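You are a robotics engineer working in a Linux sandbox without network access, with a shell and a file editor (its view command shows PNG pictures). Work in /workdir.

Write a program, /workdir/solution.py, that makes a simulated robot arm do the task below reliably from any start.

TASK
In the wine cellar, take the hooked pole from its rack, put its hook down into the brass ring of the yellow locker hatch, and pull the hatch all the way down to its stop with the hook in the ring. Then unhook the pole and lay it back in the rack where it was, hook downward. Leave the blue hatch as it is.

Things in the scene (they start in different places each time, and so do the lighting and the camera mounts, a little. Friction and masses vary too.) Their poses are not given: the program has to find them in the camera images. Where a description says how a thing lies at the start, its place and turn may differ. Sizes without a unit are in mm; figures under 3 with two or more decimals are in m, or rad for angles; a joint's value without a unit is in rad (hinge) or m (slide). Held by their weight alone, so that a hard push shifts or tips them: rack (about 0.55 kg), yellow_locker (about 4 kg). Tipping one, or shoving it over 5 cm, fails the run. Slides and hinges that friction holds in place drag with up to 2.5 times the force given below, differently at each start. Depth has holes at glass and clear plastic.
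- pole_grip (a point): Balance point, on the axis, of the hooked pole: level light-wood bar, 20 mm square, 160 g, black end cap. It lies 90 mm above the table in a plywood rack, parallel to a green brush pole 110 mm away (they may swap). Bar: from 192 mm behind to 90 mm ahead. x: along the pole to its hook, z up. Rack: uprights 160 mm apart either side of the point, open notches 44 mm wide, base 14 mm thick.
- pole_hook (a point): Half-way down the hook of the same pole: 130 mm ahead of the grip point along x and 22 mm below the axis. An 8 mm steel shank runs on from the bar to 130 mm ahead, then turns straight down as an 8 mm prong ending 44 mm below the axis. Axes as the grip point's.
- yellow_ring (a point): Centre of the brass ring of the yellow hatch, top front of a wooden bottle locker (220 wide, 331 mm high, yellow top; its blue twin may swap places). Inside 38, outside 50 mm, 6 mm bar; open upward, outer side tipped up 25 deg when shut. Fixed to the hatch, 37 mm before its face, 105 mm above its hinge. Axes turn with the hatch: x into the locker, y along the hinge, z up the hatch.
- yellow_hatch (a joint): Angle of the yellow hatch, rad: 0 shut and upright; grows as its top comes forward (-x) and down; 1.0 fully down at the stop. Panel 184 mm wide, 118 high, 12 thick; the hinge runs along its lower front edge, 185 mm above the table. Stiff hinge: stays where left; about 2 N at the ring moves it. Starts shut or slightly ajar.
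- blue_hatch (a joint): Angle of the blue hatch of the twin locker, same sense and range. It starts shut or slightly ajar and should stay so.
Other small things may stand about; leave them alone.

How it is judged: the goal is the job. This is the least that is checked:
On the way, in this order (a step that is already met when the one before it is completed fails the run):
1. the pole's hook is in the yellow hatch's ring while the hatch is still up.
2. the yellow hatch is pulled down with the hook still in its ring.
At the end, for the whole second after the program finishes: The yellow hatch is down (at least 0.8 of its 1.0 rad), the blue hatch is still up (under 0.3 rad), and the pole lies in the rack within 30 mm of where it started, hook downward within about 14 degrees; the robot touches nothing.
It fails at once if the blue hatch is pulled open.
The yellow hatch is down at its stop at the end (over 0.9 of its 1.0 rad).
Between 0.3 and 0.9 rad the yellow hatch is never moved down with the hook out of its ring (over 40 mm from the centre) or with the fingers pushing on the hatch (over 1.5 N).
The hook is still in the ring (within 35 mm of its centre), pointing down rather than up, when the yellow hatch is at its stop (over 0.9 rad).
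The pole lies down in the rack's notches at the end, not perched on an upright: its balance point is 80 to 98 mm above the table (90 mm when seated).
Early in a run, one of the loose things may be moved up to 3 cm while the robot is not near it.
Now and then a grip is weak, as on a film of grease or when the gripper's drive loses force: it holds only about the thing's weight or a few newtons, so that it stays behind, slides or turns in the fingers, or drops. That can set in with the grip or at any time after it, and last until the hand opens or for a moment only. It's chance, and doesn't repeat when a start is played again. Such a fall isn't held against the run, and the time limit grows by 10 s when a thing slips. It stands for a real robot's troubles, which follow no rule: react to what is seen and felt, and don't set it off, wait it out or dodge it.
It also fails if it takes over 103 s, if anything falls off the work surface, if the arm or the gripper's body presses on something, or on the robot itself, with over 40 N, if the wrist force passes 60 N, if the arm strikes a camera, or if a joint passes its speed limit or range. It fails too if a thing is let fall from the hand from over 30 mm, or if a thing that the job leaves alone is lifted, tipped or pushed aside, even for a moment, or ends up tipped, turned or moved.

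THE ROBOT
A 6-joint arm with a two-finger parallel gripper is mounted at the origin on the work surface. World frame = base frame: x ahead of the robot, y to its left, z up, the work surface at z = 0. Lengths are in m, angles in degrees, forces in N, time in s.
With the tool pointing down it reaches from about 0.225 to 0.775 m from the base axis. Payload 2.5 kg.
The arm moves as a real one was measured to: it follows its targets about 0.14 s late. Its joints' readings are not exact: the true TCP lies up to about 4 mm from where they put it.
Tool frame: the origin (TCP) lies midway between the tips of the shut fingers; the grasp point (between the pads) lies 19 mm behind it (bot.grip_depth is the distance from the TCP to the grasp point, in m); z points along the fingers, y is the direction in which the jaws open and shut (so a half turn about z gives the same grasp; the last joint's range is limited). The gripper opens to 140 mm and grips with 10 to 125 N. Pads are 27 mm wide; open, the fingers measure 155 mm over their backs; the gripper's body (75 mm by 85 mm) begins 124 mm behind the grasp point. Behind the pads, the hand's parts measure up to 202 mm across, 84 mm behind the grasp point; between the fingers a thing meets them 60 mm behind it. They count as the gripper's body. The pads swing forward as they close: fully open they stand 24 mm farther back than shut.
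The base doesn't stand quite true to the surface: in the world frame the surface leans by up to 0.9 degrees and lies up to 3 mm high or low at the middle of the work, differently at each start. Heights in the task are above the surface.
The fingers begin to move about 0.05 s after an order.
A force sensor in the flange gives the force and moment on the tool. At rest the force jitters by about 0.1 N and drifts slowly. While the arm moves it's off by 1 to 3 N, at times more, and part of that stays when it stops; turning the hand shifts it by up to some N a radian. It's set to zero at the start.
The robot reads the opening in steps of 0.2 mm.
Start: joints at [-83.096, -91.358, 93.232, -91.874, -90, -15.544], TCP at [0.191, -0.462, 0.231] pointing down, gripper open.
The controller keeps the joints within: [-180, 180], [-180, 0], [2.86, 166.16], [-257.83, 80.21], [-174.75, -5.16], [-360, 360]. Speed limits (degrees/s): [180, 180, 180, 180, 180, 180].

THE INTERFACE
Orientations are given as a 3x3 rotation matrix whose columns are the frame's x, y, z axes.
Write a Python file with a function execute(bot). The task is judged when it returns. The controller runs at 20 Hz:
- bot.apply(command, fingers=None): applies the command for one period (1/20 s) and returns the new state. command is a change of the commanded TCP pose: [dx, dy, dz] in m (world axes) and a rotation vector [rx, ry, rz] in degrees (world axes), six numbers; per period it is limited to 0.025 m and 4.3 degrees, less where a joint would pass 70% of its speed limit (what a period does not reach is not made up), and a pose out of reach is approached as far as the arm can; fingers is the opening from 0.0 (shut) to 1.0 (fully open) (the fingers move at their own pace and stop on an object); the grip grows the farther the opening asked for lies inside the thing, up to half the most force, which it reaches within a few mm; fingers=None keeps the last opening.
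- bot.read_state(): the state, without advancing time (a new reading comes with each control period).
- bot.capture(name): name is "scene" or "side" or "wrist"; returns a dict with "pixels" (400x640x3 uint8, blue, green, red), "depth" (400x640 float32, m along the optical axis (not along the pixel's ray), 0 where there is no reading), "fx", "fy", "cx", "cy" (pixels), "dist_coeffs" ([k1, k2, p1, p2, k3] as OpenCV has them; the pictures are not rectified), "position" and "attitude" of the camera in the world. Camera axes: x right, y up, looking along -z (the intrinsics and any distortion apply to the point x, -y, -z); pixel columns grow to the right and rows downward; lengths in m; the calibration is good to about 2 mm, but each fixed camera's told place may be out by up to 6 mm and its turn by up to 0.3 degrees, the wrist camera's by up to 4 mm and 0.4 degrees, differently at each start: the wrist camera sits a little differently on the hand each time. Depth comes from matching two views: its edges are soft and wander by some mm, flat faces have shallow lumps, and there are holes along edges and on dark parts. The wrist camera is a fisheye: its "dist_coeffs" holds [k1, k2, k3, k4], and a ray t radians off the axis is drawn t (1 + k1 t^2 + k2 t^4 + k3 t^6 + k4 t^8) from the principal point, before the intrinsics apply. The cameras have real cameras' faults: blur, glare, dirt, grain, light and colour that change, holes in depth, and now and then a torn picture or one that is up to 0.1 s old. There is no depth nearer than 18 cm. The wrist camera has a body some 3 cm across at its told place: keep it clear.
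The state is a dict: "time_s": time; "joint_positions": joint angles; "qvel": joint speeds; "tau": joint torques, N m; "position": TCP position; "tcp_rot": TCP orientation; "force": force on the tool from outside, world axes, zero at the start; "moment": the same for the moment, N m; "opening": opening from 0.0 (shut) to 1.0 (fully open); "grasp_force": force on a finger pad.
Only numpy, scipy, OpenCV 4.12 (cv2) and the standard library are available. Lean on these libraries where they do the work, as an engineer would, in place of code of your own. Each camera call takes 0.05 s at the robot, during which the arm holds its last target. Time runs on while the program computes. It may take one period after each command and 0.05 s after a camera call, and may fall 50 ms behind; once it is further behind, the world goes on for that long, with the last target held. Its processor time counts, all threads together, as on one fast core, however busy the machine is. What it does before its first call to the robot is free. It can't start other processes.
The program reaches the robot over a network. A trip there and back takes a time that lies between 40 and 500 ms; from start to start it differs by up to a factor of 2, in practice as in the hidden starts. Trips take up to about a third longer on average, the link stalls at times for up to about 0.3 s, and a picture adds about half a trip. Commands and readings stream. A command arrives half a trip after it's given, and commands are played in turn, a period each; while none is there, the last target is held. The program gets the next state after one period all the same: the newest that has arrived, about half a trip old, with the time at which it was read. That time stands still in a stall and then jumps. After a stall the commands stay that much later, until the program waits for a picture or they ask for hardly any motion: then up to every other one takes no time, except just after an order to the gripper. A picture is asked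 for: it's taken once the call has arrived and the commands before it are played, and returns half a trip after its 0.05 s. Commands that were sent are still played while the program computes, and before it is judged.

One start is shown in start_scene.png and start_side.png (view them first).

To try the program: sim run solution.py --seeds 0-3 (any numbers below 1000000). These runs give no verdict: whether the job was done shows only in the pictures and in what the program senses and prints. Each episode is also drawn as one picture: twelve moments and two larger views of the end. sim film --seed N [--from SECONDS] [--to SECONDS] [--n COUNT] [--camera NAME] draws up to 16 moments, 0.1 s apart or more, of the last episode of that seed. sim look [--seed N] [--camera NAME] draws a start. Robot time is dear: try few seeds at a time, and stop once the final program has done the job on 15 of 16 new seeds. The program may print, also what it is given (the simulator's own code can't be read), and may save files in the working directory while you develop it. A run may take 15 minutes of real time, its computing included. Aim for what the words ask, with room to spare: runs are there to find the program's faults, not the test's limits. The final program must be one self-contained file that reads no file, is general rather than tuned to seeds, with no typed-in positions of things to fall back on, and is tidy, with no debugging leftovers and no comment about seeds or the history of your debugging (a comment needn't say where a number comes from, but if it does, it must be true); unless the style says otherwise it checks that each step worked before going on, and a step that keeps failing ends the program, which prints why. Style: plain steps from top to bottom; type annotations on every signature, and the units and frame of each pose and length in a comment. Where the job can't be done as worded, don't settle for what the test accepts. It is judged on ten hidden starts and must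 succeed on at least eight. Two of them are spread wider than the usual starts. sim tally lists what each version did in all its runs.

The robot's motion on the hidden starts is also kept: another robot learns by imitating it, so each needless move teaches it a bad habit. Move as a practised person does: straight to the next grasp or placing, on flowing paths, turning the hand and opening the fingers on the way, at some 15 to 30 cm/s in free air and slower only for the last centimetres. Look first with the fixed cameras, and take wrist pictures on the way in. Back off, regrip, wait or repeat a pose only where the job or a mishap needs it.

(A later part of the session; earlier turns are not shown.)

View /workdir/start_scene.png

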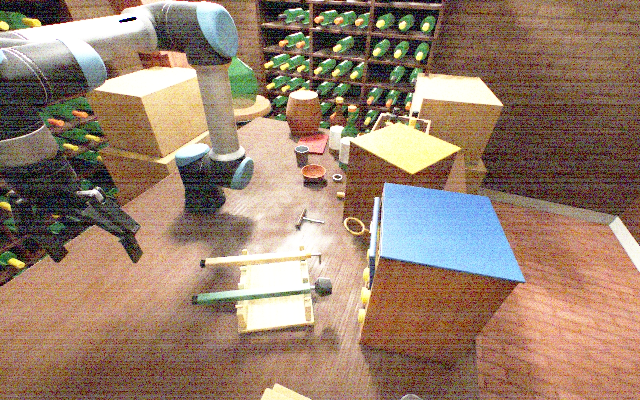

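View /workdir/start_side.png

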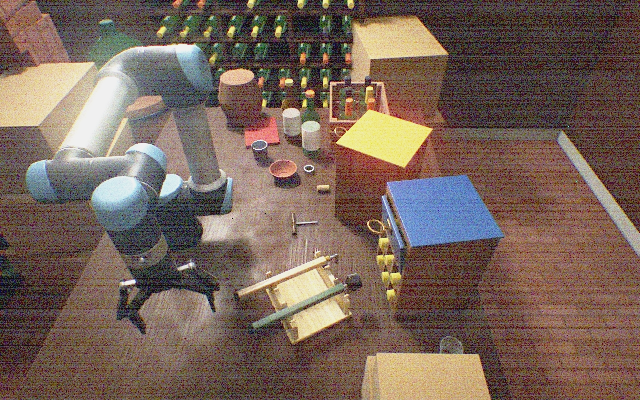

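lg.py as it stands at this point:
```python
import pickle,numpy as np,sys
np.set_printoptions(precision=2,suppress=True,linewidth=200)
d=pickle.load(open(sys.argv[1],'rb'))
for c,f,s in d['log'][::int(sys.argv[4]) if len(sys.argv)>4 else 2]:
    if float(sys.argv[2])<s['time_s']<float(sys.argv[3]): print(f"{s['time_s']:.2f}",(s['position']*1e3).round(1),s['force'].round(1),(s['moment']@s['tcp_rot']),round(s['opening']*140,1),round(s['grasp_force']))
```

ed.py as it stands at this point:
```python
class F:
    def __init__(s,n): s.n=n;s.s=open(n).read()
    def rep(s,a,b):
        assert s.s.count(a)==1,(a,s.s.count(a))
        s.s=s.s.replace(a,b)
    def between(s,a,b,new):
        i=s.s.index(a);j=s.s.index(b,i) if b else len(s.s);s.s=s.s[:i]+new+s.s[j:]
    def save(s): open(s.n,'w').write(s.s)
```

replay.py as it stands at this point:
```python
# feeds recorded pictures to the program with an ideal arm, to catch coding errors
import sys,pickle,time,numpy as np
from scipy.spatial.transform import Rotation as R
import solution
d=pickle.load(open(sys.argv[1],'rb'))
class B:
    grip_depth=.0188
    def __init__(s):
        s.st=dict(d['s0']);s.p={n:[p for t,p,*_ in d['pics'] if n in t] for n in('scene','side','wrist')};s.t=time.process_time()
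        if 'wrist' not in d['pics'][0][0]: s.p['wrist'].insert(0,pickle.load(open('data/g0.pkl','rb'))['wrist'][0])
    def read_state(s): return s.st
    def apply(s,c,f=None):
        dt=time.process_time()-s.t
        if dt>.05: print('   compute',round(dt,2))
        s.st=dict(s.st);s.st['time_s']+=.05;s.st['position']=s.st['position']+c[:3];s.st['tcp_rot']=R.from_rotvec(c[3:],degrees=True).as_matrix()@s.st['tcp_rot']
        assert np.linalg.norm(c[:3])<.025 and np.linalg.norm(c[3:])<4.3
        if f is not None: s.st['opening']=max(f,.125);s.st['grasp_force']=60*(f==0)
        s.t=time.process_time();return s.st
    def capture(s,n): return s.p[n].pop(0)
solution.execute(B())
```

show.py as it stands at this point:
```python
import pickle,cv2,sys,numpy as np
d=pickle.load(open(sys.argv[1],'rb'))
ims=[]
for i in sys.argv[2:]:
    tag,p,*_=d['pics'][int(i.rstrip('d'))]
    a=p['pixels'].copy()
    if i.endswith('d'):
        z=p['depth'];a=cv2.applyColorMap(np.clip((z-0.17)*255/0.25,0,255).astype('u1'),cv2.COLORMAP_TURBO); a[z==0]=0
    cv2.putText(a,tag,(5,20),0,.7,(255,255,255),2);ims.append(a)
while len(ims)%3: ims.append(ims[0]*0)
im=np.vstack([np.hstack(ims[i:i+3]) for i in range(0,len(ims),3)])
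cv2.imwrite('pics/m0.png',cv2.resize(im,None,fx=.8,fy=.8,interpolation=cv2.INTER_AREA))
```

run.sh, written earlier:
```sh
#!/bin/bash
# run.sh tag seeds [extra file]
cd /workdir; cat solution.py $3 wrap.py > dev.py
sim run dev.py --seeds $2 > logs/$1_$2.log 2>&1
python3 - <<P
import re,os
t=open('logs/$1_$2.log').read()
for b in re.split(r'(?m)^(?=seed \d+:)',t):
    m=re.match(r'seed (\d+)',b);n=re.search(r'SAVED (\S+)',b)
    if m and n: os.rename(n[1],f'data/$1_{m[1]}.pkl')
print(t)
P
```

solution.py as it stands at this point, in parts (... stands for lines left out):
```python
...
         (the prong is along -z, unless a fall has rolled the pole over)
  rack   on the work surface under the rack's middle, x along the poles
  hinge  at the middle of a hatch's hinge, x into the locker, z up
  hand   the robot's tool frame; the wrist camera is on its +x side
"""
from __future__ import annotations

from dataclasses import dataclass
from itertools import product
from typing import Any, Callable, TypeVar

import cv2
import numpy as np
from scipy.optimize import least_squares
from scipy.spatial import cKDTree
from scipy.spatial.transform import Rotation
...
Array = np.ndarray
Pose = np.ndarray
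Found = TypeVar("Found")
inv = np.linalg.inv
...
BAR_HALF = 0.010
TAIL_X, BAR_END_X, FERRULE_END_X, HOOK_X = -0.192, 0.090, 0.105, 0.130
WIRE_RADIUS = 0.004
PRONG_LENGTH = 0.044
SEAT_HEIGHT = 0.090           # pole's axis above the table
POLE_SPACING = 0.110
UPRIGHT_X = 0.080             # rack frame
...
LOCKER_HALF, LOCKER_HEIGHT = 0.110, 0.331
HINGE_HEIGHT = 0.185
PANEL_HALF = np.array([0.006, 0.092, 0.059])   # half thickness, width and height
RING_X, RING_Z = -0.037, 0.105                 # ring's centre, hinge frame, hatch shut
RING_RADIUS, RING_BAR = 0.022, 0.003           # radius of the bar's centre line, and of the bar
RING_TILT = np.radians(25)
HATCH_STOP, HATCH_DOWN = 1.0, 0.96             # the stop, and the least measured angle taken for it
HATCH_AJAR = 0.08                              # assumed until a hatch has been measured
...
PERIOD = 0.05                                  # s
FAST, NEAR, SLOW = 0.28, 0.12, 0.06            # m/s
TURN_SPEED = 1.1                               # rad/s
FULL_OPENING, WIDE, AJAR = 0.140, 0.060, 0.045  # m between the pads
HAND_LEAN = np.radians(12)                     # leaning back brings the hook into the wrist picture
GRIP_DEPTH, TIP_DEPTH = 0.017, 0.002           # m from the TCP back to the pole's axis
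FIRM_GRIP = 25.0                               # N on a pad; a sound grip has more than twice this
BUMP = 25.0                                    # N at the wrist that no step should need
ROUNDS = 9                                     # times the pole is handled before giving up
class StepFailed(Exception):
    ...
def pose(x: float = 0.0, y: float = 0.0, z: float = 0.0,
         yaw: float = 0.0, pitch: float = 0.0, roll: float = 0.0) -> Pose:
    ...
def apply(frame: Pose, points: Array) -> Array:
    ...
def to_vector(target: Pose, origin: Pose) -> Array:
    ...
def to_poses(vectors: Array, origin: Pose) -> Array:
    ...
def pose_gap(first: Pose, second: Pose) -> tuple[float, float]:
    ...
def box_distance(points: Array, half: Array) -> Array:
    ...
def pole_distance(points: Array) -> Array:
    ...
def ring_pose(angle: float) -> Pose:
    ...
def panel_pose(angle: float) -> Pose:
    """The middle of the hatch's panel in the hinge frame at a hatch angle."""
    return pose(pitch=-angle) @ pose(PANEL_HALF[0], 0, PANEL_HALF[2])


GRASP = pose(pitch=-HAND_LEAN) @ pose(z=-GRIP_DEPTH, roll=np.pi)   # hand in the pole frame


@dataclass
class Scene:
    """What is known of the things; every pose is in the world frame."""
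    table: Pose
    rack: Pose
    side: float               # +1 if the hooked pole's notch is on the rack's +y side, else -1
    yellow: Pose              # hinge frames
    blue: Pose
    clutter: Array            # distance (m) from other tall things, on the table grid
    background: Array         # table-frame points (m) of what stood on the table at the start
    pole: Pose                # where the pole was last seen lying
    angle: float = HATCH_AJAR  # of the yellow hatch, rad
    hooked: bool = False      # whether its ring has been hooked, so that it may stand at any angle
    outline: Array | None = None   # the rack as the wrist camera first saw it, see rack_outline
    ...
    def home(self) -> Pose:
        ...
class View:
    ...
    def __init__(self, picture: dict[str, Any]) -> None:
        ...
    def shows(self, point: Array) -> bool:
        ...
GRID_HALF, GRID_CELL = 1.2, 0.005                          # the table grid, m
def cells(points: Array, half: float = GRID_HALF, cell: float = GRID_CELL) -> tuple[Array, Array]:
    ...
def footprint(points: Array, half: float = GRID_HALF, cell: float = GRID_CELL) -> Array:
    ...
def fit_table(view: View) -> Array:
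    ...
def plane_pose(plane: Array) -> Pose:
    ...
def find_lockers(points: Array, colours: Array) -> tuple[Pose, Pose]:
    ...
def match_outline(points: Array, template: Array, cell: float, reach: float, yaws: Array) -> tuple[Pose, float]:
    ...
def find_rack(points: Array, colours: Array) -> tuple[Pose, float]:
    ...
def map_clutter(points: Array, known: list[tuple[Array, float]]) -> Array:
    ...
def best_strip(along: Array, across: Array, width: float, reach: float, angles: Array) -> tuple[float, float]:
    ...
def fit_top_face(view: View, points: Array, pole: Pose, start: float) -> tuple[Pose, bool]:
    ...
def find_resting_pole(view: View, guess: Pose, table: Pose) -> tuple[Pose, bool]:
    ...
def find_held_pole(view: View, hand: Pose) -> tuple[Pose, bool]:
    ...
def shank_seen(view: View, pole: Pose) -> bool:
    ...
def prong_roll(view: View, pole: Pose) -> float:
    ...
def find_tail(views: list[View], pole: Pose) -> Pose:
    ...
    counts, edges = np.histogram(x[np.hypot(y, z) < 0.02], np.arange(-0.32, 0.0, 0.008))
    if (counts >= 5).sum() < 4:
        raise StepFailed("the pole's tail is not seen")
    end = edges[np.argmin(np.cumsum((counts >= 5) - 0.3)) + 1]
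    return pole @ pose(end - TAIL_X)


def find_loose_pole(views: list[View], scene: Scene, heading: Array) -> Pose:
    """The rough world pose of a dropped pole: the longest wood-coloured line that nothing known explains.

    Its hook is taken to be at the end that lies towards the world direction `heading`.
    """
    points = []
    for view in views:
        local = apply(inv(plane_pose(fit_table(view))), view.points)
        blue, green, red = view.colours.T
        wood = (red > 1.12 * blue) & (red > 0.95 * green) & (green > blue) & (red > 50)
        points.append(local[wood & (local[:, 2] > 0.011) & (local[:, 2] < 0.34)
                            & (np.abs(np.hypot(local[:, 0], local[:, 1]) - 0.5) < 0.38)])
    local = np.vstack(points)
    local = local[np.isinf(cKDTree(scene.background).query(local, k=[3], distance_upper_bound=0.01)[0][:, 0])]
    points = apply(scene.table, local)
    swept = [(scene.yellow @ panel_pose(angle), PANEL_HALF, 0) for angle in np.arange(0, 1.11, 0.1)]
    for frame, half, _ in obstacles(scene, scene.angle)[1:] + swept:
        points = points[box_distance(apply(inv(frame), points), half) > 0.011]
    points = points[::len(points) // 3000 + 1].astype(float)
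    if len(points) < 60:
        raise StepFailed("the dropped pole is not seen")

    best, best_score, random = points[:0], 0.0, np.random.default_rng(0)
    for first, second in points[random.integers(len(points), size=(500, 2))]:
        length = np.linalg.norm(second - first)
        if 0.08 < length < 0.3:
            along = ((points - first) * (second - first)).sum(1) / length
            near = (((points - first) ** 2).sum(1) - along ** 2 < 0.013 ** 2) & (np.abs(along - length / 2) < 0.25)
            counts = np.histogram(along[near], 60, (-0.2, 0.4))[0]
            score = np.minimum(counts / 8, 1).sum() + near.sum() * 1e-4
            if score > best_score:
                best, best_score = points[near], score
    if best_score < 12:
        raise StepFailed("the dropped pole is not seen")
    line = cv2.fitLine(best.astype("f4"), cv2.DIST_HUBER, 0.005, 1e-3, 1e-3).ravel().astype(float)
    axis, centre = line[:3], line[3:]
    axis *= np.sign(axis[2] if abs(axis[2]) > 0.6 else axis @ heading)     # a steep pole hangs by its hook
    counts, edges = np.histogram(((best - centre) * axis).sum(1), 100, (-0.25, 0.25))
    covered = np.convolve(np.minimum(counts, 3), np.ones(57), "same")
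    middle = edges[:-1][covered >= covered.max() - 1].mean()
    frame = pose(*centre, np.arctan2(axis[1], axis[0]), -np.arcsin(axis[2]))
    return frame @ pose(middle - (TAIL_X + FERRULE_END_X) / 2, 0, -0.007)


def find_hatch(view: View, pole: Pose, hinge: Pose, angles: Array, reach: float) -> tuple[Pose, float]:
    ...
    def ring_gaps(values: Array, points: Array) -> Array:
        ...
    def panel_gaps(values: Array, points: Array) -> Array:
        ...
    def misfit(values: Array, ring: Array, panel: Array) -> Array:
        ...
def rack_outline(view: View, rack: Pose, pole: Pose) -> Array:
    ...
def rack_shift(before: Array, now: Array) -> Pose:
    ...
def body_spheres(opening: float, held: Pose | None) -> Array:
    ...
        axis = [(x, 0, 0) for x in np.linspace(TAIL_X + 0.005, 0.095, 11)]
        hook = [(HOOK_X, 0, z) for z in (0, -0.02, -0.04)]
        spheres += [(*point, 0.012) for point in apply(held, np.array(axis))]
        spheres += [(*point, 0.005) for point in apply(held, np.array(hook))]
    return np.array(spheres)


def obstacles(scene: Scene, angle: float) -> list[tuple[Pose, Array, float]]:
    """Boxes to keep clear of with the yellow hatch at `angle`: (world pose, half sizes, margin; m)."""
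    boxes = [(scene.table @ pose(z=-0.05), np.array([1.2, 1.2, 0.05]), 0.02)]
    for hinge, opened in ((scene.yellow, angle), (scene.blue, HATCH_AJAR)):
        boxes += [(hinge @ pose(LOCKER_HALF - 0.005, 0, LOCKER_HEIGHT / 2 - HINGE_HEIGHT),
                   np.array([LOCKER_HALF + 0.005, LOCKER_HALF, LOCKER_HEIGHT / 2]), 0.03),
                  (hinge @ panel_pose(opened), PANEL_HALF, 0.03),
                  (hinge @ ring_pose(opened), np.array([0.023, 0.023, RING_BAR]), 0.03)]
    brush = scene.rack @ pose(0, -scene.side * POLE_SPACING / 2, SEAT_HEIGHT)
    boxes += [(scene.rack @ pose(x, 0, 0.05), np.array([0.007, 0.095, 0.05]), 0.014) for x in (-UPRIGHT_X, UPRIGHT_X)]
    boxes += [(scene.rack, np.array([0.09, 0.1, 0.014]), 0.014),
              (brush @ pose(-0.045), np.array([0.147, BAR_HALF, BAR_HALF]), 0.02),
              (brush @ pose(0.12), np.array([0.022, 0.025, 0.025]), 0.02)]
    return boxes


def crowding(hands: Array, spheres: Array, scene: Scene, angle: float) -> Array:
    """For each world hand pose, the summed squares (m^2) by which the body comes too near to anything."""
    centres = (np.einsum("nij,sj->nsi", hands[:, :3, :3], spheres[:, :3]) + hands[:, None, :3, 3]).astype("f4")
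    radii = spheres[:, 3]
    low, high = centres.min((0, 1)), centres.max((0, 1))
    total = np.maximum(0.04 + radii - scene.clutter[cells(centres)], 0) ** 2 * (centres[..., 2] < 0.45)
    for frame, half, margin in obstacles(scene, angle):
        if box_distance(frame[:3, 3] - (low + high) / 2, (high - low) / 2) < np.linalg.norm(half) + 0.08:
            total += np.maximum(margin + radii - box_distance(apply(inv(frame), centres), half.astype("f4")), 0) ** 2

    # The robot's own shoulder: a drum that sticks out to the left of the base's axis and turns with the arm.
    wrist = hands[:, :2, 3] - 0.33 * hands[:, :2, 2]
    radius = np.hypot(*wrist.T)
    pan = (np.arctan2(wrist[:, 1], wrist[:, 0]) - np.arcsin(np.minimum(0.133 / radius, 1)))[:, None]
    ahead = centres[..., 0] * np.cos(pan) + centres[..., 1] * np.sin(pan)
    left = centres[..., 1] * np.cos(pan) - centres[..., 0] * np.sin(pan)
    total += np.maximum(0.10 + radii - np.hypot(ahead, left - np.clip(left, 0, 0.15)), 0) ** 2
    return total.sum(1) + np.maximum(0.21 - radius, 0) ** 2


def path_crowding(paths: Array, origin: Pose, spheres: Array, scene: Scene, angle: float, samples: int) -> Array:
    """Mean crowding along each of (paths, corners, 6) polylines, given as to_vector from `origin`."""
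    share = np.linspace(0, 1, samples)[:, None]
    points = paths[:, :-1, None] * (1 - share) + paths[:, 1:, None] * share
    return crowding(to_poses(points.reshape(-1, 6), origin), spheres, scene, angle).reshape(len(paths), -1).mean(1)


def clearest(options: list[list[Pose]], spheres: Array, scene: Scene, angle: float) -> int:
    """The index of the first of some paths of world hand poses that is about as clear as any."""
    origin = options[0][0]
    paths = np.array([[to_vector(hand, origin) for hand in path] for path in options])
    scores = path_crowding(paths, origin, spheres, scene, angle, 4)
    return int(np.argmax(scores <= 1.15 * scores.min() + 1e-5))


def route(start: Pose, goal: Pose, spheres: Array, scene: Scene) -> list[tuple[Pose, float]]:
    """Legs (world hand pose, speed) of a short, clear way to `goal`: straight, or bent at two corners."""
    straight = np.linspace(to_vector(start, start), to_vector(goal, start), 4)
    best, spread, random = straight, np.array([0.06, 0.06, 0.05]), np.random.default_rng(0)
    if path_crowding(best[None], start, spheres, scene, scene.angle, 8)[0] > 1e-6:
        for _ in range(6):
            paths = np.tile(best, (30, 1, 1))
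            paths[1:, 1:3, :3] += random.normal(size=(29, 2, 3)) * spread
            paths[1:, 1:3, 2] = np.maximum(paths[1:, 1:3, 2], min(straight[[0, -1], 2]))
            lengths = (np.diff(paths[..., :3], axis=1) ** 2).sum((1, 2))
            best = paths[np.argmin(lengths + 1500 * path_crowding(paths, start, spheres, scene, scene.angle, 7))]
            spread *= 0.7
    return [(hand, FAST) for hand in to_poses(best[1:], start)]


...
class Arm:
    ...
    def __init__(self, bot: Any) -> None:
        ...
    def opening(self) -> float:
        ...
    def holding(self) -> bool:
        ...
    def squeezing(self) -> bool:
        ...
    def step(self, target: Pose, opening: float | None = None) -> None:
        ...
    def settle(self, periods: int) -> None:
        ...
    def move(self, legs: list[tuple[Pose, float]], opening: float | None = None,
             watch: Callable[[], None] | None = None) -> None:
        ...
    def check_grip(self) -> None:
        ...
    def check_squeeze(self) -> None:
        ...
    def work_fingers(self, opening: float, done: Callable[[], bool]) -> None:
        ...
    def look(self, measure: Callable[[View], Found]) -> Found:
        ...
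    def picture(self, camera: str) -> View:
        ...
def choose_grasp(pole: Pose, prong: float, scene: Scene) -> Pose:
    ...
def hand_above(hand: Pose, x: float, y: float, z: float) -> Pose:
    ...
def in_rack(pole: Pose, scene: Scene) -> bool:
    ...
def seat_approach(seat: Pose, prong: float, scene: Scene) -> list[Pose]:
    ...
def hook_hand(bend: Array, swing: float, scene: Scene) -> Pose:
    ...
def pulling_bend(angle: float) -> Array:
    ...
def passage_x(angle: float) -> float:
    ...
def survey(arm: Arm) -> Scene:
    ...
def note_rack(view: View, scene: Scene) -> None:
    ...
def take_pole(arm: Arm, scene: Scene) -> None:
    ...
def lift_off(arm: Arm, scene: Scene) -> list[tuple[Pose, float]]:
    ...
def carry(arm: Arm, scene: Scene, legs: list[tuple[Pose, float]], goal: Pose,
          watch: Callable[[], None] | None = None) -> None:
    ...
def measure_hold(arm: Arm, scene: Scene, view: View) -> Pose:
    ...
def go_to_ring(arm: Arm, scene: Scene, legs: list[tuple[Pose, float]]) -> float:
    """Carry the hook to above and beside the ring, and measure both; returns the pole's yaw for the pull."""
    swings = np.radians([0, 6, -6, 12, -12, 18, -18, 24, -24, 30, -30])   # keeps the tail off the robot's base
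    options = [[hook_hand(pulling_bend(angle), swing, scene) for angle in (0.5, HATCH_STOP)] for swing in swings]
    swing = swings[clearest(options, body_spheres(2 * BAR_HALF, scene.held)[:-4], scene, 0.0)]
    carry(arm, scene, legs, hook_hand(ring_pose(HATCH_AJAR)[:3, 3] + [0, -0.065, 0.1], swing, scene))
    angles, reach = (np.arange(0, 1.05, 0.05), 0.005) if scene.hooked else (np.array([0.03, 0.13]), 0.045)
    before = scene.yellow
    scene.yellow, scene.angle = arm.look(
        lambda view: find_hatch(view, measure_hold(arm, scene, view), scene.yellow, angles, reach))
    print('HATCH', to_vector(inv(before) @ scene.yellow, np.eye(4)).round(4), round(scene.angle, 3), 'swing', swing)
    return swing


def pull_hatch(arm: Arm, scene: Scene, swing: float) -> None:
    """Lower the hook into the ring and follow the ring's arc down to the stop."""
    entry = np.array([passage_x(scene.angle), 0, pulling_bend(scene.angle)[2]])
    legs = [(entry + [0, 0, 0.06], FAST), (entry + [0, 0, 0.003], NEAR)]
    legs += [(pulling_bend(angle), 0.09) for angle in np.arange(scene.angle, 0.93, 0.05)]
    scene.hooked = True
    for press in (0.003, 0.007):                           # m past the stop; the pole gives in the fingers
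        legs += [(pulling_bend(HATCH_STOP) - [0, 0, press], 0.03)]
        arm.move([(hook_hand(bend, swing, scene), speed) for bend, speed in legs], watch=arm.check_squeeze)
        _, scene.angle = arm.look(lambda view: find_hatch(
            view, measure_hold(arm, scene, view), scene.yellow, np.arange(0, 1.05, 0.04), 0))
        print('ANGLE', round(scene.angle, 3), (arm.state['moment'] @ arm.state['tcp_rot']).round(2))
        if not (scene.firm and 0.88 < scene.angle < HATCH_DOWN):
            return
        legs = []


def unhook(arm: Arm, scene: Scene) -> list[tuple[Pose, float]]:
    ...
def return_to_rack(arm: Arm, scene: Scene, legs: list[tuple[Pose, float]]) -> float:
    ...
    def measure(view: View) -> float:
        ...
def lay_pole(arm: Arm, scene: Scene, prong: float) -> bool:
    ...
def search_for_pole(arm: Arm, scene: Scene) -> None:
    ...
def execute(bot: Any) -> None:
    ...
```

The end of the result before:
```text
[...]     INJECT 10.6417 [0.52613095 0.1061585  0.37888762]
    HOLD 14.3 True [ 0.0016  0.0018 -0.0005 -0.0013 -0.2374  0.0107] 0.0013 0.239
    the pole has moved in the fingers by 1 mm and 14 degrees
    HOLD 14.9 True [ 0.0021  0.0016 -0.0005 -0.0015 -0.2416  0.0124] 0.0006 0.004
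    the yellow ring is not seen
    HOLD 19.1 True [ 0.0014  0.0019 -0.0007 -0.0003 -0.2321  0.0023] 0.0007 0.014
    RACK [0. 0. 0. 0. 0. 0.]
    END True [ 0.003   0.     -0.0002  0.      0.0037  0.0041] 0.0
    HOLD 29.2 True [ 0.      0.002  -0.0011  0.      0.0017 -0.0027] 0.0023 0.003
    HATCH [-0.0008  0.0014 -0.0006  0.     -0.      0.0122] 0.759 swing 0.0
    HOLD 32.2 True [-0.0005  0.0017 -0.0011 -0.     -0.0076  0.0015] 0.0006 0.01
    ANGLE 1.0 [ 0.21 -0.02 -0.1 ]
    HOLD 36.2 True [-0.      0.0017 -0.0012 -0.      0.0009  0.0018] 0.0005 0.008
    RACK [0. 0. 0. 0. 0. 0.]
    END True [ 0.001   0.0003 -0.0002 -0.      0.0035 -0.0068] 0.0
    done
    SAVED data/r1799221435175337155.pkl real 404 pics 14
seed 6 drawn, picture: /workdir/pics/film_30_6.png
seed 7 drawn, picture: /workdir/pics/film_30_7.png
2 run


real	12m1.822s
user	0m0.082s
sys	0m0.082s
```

```bash
cd /workdir; python3 lg.py data/w_7.pkl 10 14.3 4
python3 - <<'E'
from ed import F
import re
f=F('solution.py')
f.rep("import dataclass\n","import dataclass, replace\n")
f.rep("    hooked: bool = False      # whether its ring has been hooked, so that it may stand at any angle\n","    angle_sure: bool = True   # False while it may have been pulled to anywhere between `angle` and the stop\n")
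f.between("def obstacles","    brush = ",'''def obstacles(scene: Scene) -> list[tuple[Pose, Array, float]]:
    """Boxes to keep clear of: (world pose, half sizes, margin; m)."""
    boxes = [(scene.table @ pose(z=-0.05), np.array([1.2, 1.2, 0.05]), 0.02)]
    yellow_angles = np.linspace(scene.angle, HATCH_STOP, 1 if scene.angle_sure else 4)
    for hinge, angles in ((scene.yellow, yellow_angles), (scene.blue, [HATCH_AJAR])):
        boxes += [(hinge @ pose(LOCKER_HALF - 0.005, 0, LOCKER_HEIGHT / 2 - HINGE_HEIGHT),
                   np.array([LOCKER_HALF + 0.005, LOCKER_HALF, LOCKER_HEIGHT / 2]), 0.03)]
        boxes += [(hinge @ panel_pose(angle), PANEL_HALF, 0.03) for angle in angles]
        boxes += [(hinge @ ring_pose(angle), np.array([0.023, 0.023, RING_BAR]), 0.03) for angle in angles]
''')
f.rep("[:-4], scene, 0.0)","[:-4], shut)")
f.rep("    swing = swings[","    shut = replace(scene, angle=0.0, angle_sure=True)\n    swing = swings[")
f.s=f.s.replace("scene, scene.angle","scene").replace("scene: Scene, angle: float","scene: Scene").replace("scene, angle)","scene)").replace("scene, angle, 4)","scene, 4)")
f.between("    angles, reach = ","    before =",'''    if scene.angle_sure:
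        angles, reach = scene.angle + np.array([-0.05, 0.05]), 0.045
    else:
        angles, reach = np.arange(0, 1.05, 0.05), 0.015
''')
f.rep("    print('HATCH'","    scene.angle_sure = True\n    print('HATCH'")
f.rep("    scene.hooked = True\n","")
f.rep("        legs += [(pulling_bend(HATCH_STOP) -","        scene.angle_sure = False\n        legs += [(pulling_bend(HATCH_STOP) -")
f.rep("        print('ANGLE'","        scene.angle_sure = True\n        print('ANGLE'")
f.save()
E
grep -n "angle" solution.py | grep -n "crowding\|clearest\|obstacles"; python3 replay.py data/b_4.pkl
echo '[[3,15,9999,19.97,1],[3,15,9999,20.05,1]]' > cases.json; rm -f logs/lock*; time ./run.sh x 8,9 inj.py
```

```text
10.59 [526.1 106.2 378.9] [-2.6  0.9 -1.4] [ 0.01 -0.55 -0.04] 17.4 62
10.78 [526.1 106.2 378.9] [-2.8  0.5 -1.5] [ 0.01 -0.54 -0.03] 17.4 62
10.97 [526.  106.3 378.8] [-2.5  0.6 -1.4] [ 0.01 -0.53 -0.04] 17.4 62
11.16 [522.4 113.  376.3] [-1.7 -0.8 -1. ] [-0.2  -0.45 -0.03] 19.8 4
11.37 [505.4 143.5 362.8] [-3.3  1.7 -1.6] [ 0.15 -0.57 -0.03] 19.8 4
11.37 [505.4 143.5 362.8] [-3.3  1.7 -1.6] [ 0.15 -0.57 -0.03] 19.8 4
11.74 [496.  160.  326.1] [-3.   0.3 -1.8] [ 0.03 -0.55 -0.04] 19.8 4
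11.93 [496.1 160.2 319.7] [-1.8  0.5 -0.5] [ 0.02 -0.5  -0.04] 19.8 4
12.17 [488.1 158.5 301.5] [-1.9  0.9 -1.4] [ 0.01 -0.49 -0.03] 19.8 4
12.29 [480.1 156.7 295.7] [ 1.2  2.6 -1.2] [ 0.37  0.76 -0.16] 19.8 5
12.58 [461.5 152.4 278.4] [ 0.6  2.4 -1.4] [ 0.41  0.78 -0.17] 19.8 6
12.79 [450.5 149.9 263.6] [ 0.7  2.6 -0.4] [ 0.41  0.79 -0.18] 19.8 6
12.97 [443.  148.3 249.1] [0.4 3.4 0.1] [ 0.42  0.79 -0.18] 19.8 7
13.18 [437.1 147.1 231.5] [0.5 2.7 0.2] [ 0.4   0.78 -0.17] 19.8 7
13.38 [434.2 146.5 216.6] [-0.   2.  -0.4] [ 0.36  0.68 -0.17] 19.8 6
13.57 [433.4 146.4 209. ] [0.4 2.1 0.3] [ 0.35  0.63 -0.16] 19.8 6
   compute 0.8
   compute 0.48
   compute 0.06
HOLD 4.8 True [ 0.0017  0.0011 -0.0004  0.0001 -0.0051 -0.0055] 0.0021 0.008
HATCH [ 0.0207 -0.0032  0.0015 -0.     -0.      0.0106] 0.082 swing 0.0
   compute 1.43
HOLD 7.9 True [ 0.0022  0.0011 -0.0004  0.     -0.0176 -0.0049] 0.0005 0.013
ANGLE 0.995 [ 0.    0.   -0.01]
   compute 0.23
HOLD 10.4 True [ 0.002   0.001  -0.0004 -0.     -0.0054 -0.0037] 0.0002 0.012
RACK [0. 0. 0. 0. 0. 0.]
   compute 0.19
END True [ 0.0005  0.     -0.     -0.0001 -0.0052  0.0024] 0.0
done
seed 8: ran (3.75 s, 0.38 s of it while the program computed)
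  peaks (forces smoothed over 0.04 s; joint_speed as a share of its limit): {'wrist_N': 0.02, 'joint_speed': 0.0}
  printed:
    CASE [3, 15, 9999, 19.97, 1]
    Traceback (most recent call last):
      File "/workdir/dev.py", line 947, in execute
        scene = survey(arm)
      File "/workdir/dev.py", line 769, in survey
        yellow, blue = find_lockers(points, colours)
                       ~~~~~~~~~~~~^^^^^^^^^^^^^^^^^
      File "/workdir/dev.py", line 238, in find_lockers
        raise StepFailed("the two locker tops are not both seen")
    program.StepFailed: the two locker tops are not both seen
    
    During handling of the above exception, another exception occurred:
    
    Traceback (most recent call last):
      File "/workdir/dev.py", line 1017, in execute
        try: _exec(r)
             ~~~~~^^^
      File "/workdir/dev.py", line 1004, in execute
        def execute(bot): _exec0(_Inj(bot))
                          ~~~~~~^^^^^^^^^^^
      File "/workdir/dev.py", line 949, in execute
        scene = survey(arm)
      File "/workdir/dev.py", line 769, in survey
        yellow, blue = find_lockers(points, colours)
                       ~~~~~~~~~~~~^^^^^^^^^^^^^^^^^
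      File "/workdir/dev.py", line 238, in find_lockers
        raise StepFailed("the two locker tops are not both seen")
    program.StepFailed: the two locker tops are not both seen
    
    SAVED data/r1799222109484153093.pkl real 323 pics 5
seed 9: ran (29.4 s, 0.49 s of it while the program computed)
  peaks (forces smoothed over 0.04 s; joint_speed as a share of its limit): {'wrist_N': 6.23, 'joint_speed': 0.25}
  printed:
    CASE [3, 15, 9999, 20.05, 1]
    HOLD 8.3 True [ 0.001  -0.0008 -0.0007 -0.     -0.003  -0.0009] 0.0015 0.003
    HATCH [ 0.0011 -0.005  -0.0005 -0.     -0.      0.0261] 0.071 swing 0.0
    INJECT 9.2083 [0.52020413 0.1631716  0.36293193]
    the pole is not seen in the hand
    16.1 the pole is not seen in the hand
    17.6 the pole is not seen in the hand
    19.0 the pole is not seen in the hand
    20.4 the pole is not seen in the hand
    22.0 the pole is not seen in the hand
    23.4 the pole is not seen in the hand
    24.9 the pole is not seen in the hand
    26.4 the pole is not seen in the hand
    27.9 the pole is not seen in the hand
    giving up
    SAVED data/r1799222165270344253.pkl real 379 pics 25
seed 9 drawn, picture: /workdir/pics/film_32_9.png
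2 run


real	10m3.023s
user	0m0.064s
sys	0m0.081s
```

```bash
cd /workdir; python3 lg.py data/x_9.pkl 9 16.5 4; python3 show.py data/x_8.pkl 1 2; cp pics/m0.png pics/m1.png; python3 show.py data/x_9.pkl 5 5d 7; python3 - <<'E'
from solution import *
import pickle,lib
d=pickle.load(open('data/x_8.pkl','rb'))
views=[View(d['pics'][i][1]) for i in(1,2)]
P=np.vstack([apply(inv(plane_pose(fit_table(v))),v.points) for v in views])
P=P[(abs(P[:,2]-.331)<.007)&(np.hypot(P[:,0],P[:,1])<1.15)]
g=footprint(P);g2=cv2.morphologyEx(g,cv2.MORPH_CLOSE,np.ones((3,3)));g3=cv2.erode(g2,np.ones((7,7)))
im=np.hstack([x[320:460,100:360] for x in(g,g2,g3)])*255
a=cv2.imread('pics/m1.png');b=cv2.imread('pics/m0.png')
im=cv2.cvtColor(cv2.resize(im,(1536,276),interpolation=0),cv2.COLOR_GRAY2BGR)
cv2.imwrite('pics/m0.png',np.vstack([a,im,b]))
E
```

View /workdir/pics/m0.png

```bash
cd /workdir; time sim film --seed 9 --from 9.5 --to 16 --n 12 --camera side
```

```text
9.12 [526.4 149.5 369. ] [-1.9  0.3 -0.8] [-0.23 -0.45  0.02] 17.4 61
9.32 [512.9 178.9 352.9] [-2.5  3.8 -1.8] [ 0.17 -0.44  0.04] 17.4 61
9.53 [507.8 189.3 329.3] [-2.5  2.1 -1.5] [ 0.02 -0.45  0.03] 17.4 61
9.72 [506.  189.4 306.9] [-1.8  3.  -0.1] [-0.02 -0.33  0.04] 20.0 0
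9.93 [497.  185.1 293.6] [-1.6  3.   0. ] [-0.04 -0.34  0.04] 20.0 0
10.10 [485.8 179.7 285. ] [-2.1  2.3  0.5] [-0.02 -0.36  0.04] 20.0 0
10.32 [472.6 173.3 271.3] [-1.   2.5 -0.3] [-0.02 -0.37  0.04] 20.0 0
10.52 [463.5 169.  259. ] [-1.5  2.2  0. ] [-0.02 -0.37  0.04] 20.0 0
10.71 [455.9 165.4 244.3] [-1.9  1.9 -0.3] [-0.01 -0.38  0.03] 20.0 0
10.93 [449.8 162.5 226.2] [-1.4  2.3  0.2] [-0.02 -0.38  0.04] 20.0 0
11.13 [446.4 161.  209.2] [-2.8  2.4  0.3] [-0.03 -0.39  0.04] 20.0 0
11.32 [445.5 160.6 200.1] [-1.8  2.5  0.2] [-0.03 -0.38  0.04] 20.0 0
11.51 [445.2 160.5 194.3] [-1.6  2.2  0.2] [-0.03 -0.36  0.03] 20.0 0
12.66 [445.1 160.4 190.8] [-2.1  2.   0.1] [-0.02 -0.36  0.03] 20.0 0
12.85 [445.1 160.4 190.8] [-2.2  2.1 -0.1] [-0.02 -0.36  0.03] 20.0 0
13.00 [445.4 160.6 191.5] [-2.3  2.  -0.3] [-0.03 -0.37  0.03] 20.0 0
13.22 [448.3 162.  201. ] [-2.1  1.3 -1.2] [-0.03 -0.34  0.02] 20.0 0
13.43 [449.4 162.3 222.5] [-2.4  2.7 -0.6] [-0.03 -0.32  0.04] 20.0 0
13.59 [444.7 159.4 242.5] [-1.1  3.5 -0.8] [ 0.02 -0.23  0.04] 20.0 0
13.85 [423.7 124.2 259.3] [-1.4  3.4  0.4] [ 0.06 -0.33  0.04] 20.0 0
14.07 [410.1  74.2 245.3] [-2.5  2.4 -0.3] [-0.08 -0.43  0.04] 20.0 0
14.27 [400.2  29.2 230.6] [-2.9  3.5 -0.6] [ 0.01 -0.39  0.03] 20.0 0
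14.44 [396.5 -16.4 216.9] [-1.7  3.   0.1] [-0.01 -0.39  0.04] 20.0 0
14.63 [399.4 -67.7 203.2] [-1.8  2.8  0.5] [-0.02 -0.36  0.04] 20.0 0
14.84 [ 403.7 -123.8  188.1] [-2.4  2.3  0.4] [-0.03 -0.35  0.04] 20.0 0
15.05 [ 407.1 -179.4  170.8] [-1.4  4.1  0.3] [-0.03 -0.36  0.05] 20.0 0
15.22 [ 409.5 -224.4  156. ] [-2.5  1.7 -0.4] [-0.13 -0.42  0.04] 20.0 0
16.27 [ 411. -260.  144.] [-1.4  2.6  0.4] [-0.03 -0.37  0.04] 20.0 0
```

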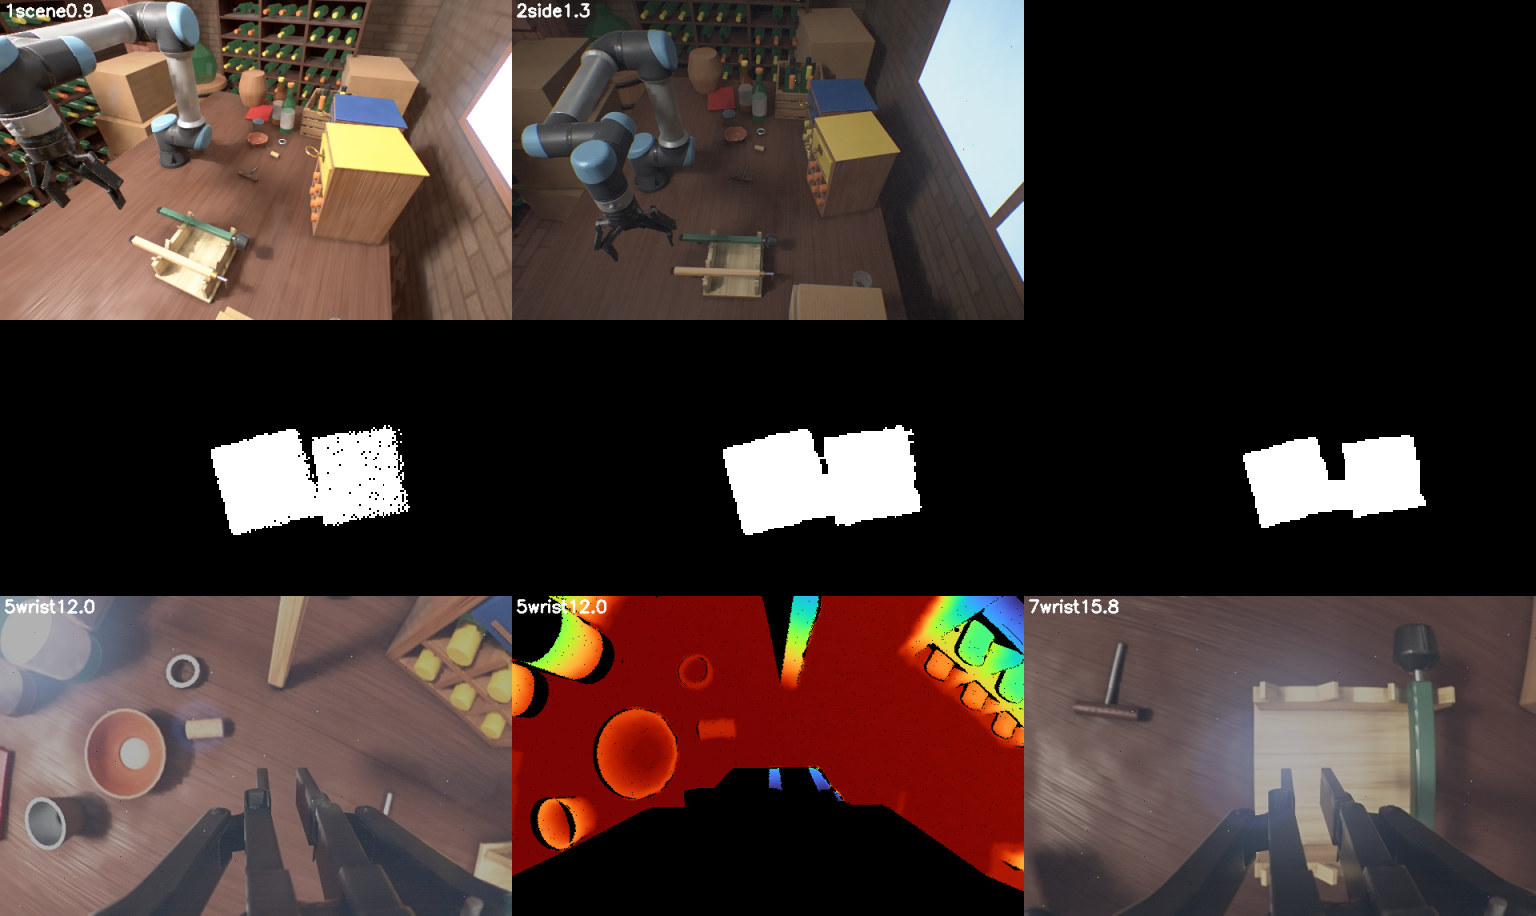

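```text
picture: /workdir/pics/part_0_9.png

real	2m50.814s
user	0m0.086s
sys	0m0.024s
```

View /workdir/pics/part_0_9.png

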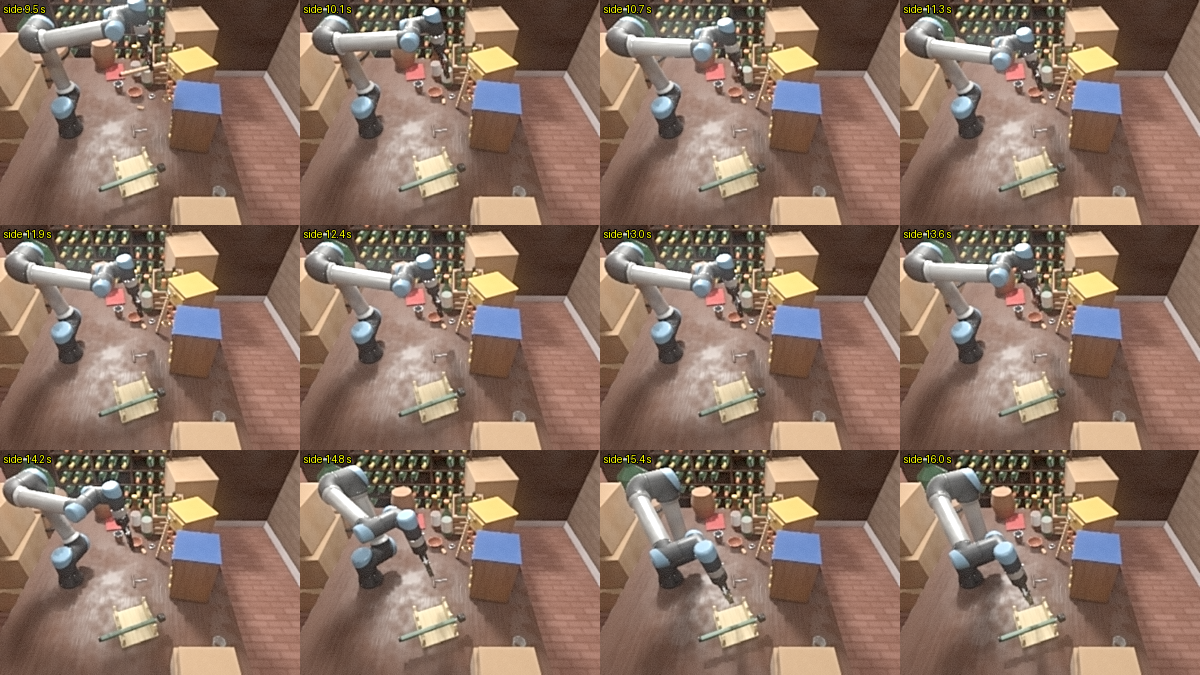

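```bash
cd /workdir; cat > t3.py <<'E'
from solution import *
import pickle,lib,glob,time
np.set_printoptions(precision=3,suppress=True,linewidth=200)
def sets():
    for s in lib.S:
        d=lib.load(s);yield f'g{s}',[d[n][0] for n in('scene','side')]
    for f in sorted(glob.glob('data/[b-z]_*.pkl')):
        d=pickle.load(open(f,'rb'));yield f,[d['pics'][i][1] for i in(1,2)]
if __name__=='__main__':
  for n,ps in sets():
    views=[View(p) for p in ps]
    P=np.vstack([apply(inv(plane_pose(fit_table(v))),v.points) for v in views]);C=np.vstack([v.colours for v in views])
    k=P[:,2]>.008;P=P[k];C=C[k]
    t=time.process_time()
    try: y,b=find_lockers(P,C);print(n,to_vector(y,np.eye(4))[[0,1,5]],to_vector(b,np.eye(4))[[0,1,5]],round(time.process_time()-t,2),end=' ')
    except StepFailed as e: print(n,e,end=' ')
    k=(P[:,0]>.6)&(P[:,0]<.8)&(P[:,1]<-.52)&(P[:,1]>-.65)&(P[:,2]<.5);print('box',np.percentile(P[k,2],[50,90]))
E
python3 t3.py > old.txt
python3 - <<'E'
from ed import F
f=F('solution.py')
i=f.s.index('def find_lockers');j=f.s.index('def match_outline');k=f.s.index('def find_rack')
new='''def find_lockers(points: Array, colours: Array) -> tuple[Pose, Pose]:
    """The yellow and the blue hinge frame from the lockers' square tops; all in the table frame."""
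    level = (np.abs(points[:, 2] - LOCKER_HEIGHT) < 0.007) & (np.hypot(points[:, 0], points[:, 1]) < 1.15)
    points, colours = points[level], colours[level]
    cell, half = 0.008, np.array([LOCKER_HALF, LOCKER_HALF, 1.0])
    steps = cell * np.abs(np.arange(-18, 19))
    template = np.clip((LOCKER_HALF + 0.008 - np.maximum.outer(steps, steps)) / cell, -0.4, 1).astype("f4")
    squares, left = [], points[::2]
    for _ in range(2):
        dense = cv2.boxFilter(footprint(left).astype("f4"), -1, (41, 41))
        row, column = np.unravel_index(dense.argmax(), dense.shape)
        start = pose(row * GRID_CELL - GRID_HALF, column * GRID_CELL - GRID_HALF)
        found, score = match_outline(apply(inv(start), left), template, cell, 0.16, np.radians(np.arange(0, 90, 4)))
        if score < 0.5 * (template > 0).sum():
            raise StepFailed("the two locker tops are not both seen")
        squares.append(start @ found)
        left = left[box_distance(apply(inv(squares[-1]), left), half) > 0.006]

    gaps = np.array([box_distance(apply(inv(square), points), half) for square in squares])
    tops = []
    for own in (gaps == gaps.min(0)) & (gaps < 0.014):
        (x, y), _, degrees = cv2.minAreaRect(points[own, :2].astype("f4"))
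        facing = 0.7 * np.arctan2(y, x)                    # the front is the side towards the robot
        yaw = facing + (np.radians(degrees) - facing + np.pi / 4) % (np.pi / 2) - np.pi / 4
        blue, green, red = colours[own].mean(0)
        tops.append((blue - (red + green) / 2, pose(x, y, HINGE_HEIGHT, yaw) @ pose(-LOCKER_HALF)))
    tops.sort(key=lambda top: top[0])
    return tops[0][1], tops[1][1]


'''
f.s=f.s[:i]+f.s[j:k]+new+f.s[k:]
f.save()
E
python3 t3.py > new.txt; paste -d'\n' old.txt new.txt
```

```text
g0 [ 0.678 -0.142 -0.557] [ 0.657  0.163 -0.077] 0.01 box [0.28  0.283]
g0 [ 0.678 -0.142 -0.558] [ 0.657  0.163 -0.077] 0.08 box [0.28  0.283]
g1 [0.564 0.125 0.204] [ 0.701 -0.156  0.237] 0.01 box [0.278 0.281]
g1 [0.564 0.126 0.217] [ 0.701 -0.156  0.237] 0.05 box [0.278 0.281]
g2 [ 0.577 -0.217 -0.046] [ 0.61   0.152 -0.108] 0.01 box [0.279 0.282]
g2 [ 0.577 -0.217 -0.046] [ 0.61   0.153 -0.108] 0.05 box [0.279 0.282]
g3 [0.568 0.294 0.081] [ 0.613 -0.007 -0.154] 0.01 box [0.28  0.282]
g3 [0.567 0.296 0.081] [ 0.613 -0.007 -0.154] 0.03 box [0.28  0.282]
g4 [ 0.711  0.001 -0.22 ] [0.585 0.255 0.144] 0.01 box [0.28  0.283]
g4 [ 0.711  0.001 -0.22 ] [0.585 0.255 0.144] 0.04 box [0.28  0.283]
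g9 [0.656 0.271 0.426] [ 0.63  -0.017 -0.155] 0.01 box [0.281 0.283]
g9 [0.656 0.271 0.426] [ 0.63  -0.017 -0.155] 0.03 box [0.281 0.283]
g10 [ 0.695 -0.051  0.029] [ 0.649  0.256 -0.151] 0.01 box [0.282 0.285]
g10 [ 0.696 -0.051  0.026] [ 0.651  0.255 -0.177] 0.03 box [0.282 0.285]
g11 [ 0.544 -0.191  0.129] [0.58  0.104 0.054] 0.01 box [0.28  0.282]
g11 [ 0.544 -0.191  0.131] [0.58  0.104 0.054] 0.04 box [0.28  0.282]
data/b_0.pkl [ 0.677 -0.143 -0.552] [ 0.656  0.157 -0.069] 0.01 box [0.28  0.283]
data/b_0.pkl [ 0.677 -0.143 -0.552] [ 0.657  0.161 -0.074] 0.05 box [0.28  0.283]
data/b_1.pkl [0.563 0.123 0.22 ] [ 0.702 -0.155  0.234] 0.01 box [0.278 0.281]
data/b_1.pkl [0.563 0.123 0.22 ] [ 0.702 -0.155  0.234] 0.05 box [0.278 0.281]
data/b_10.pkl [ 0.695 -0.049  0.032] [ 0.651  0.253 -0.173] 0.01 box [0.282 0.284]
data/b_10.pkl [ 0.696 -0.052  0.031] [ 0.652  0.252 -0.143] 0.05 box [0.282 0.284]
data/b_3.pkl [0.567 0.286 0.08 ] [ 0.612 -0.003 -0.169] 0.01 box [0.28  0.282]
data/b_3.pkl [0.567 0.291 0.085] [ 0.612 -0.003 -0.169] 0.04 box [0.28  0.282]
data/b_4.pkl [ 0.713  0.001 -0.202] [0.583 0.258 0.139] 0.01 box [0.28  0.283]
data/b_4.pkl [ 0.713  0.001 -0.202] [0.582 0.26  0.139] 0.05 box [0.28  0.283]
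data/b_5.pkl [0.627 0.302 0.037] [ 0.686 -0.133 -0.093] 0.01 box [0.28  0.283]
data/b_5.pkl [0.627 0.302 0.043] [ 0.685 -0.132 -0.102] 0.05 box [0.28  0.283]
data/i_4.pkl [ 0.713  0.001 -0.202] [0.583 0.258 0.139] 0.01 box [0.28  0.283]
data/i_4.pkl [ 0.713  0.001 -0.202] [0.582 0.26  0.139] 0.03 box [0.28  0.283]
data/i_5.pkl [0.626 0.307 0.019] [ 0.688 -0.131 -0.106] 0.01 box [0.28  0.283]
data/i_5.pkl [0.626 0.307 0.019] [ 0.688 -0.131 -0.106] 0.06 box [0.28  0.283]
data/w_6.pkl [ 0.674 -0.116 -0.02 ] [0.589 0.24  0.292] 0.02 box [0.28  0.282]
data/w_6.pkl [ 0.674 -0.116 -0.02 ] [0.589 0.241 0.303] 0.03 box [0.28  0.282]
data/w_7.pkl [0.682 0.212 0.219] [ 0.661 -0.068 -0.261] 0.01 box [0.279 0.281]
data/w_7.pkl [0.681 0.216 0.219] [ 0.661 -0.068 -0.261] 0.03 box [0.279 0.281]
data/x_8.pkl the two locker tops are not both seen box [0.279 0.281]
data/x_8.pkl [ 0.702 -0.054  0.248] [0.684 0.194 0.158] 0.04 box [0.279 0.281]
data/x_9.pkl [0.657 0.269 0.426] [ 0.629 -0.017 -0.151] 0.01 box [0.28  0.283]
data/x_9.pkl [0.656 0.27  0.426] [ 0.63  -0.018 -0.174] 0.06 box [0.28  0.283]
```

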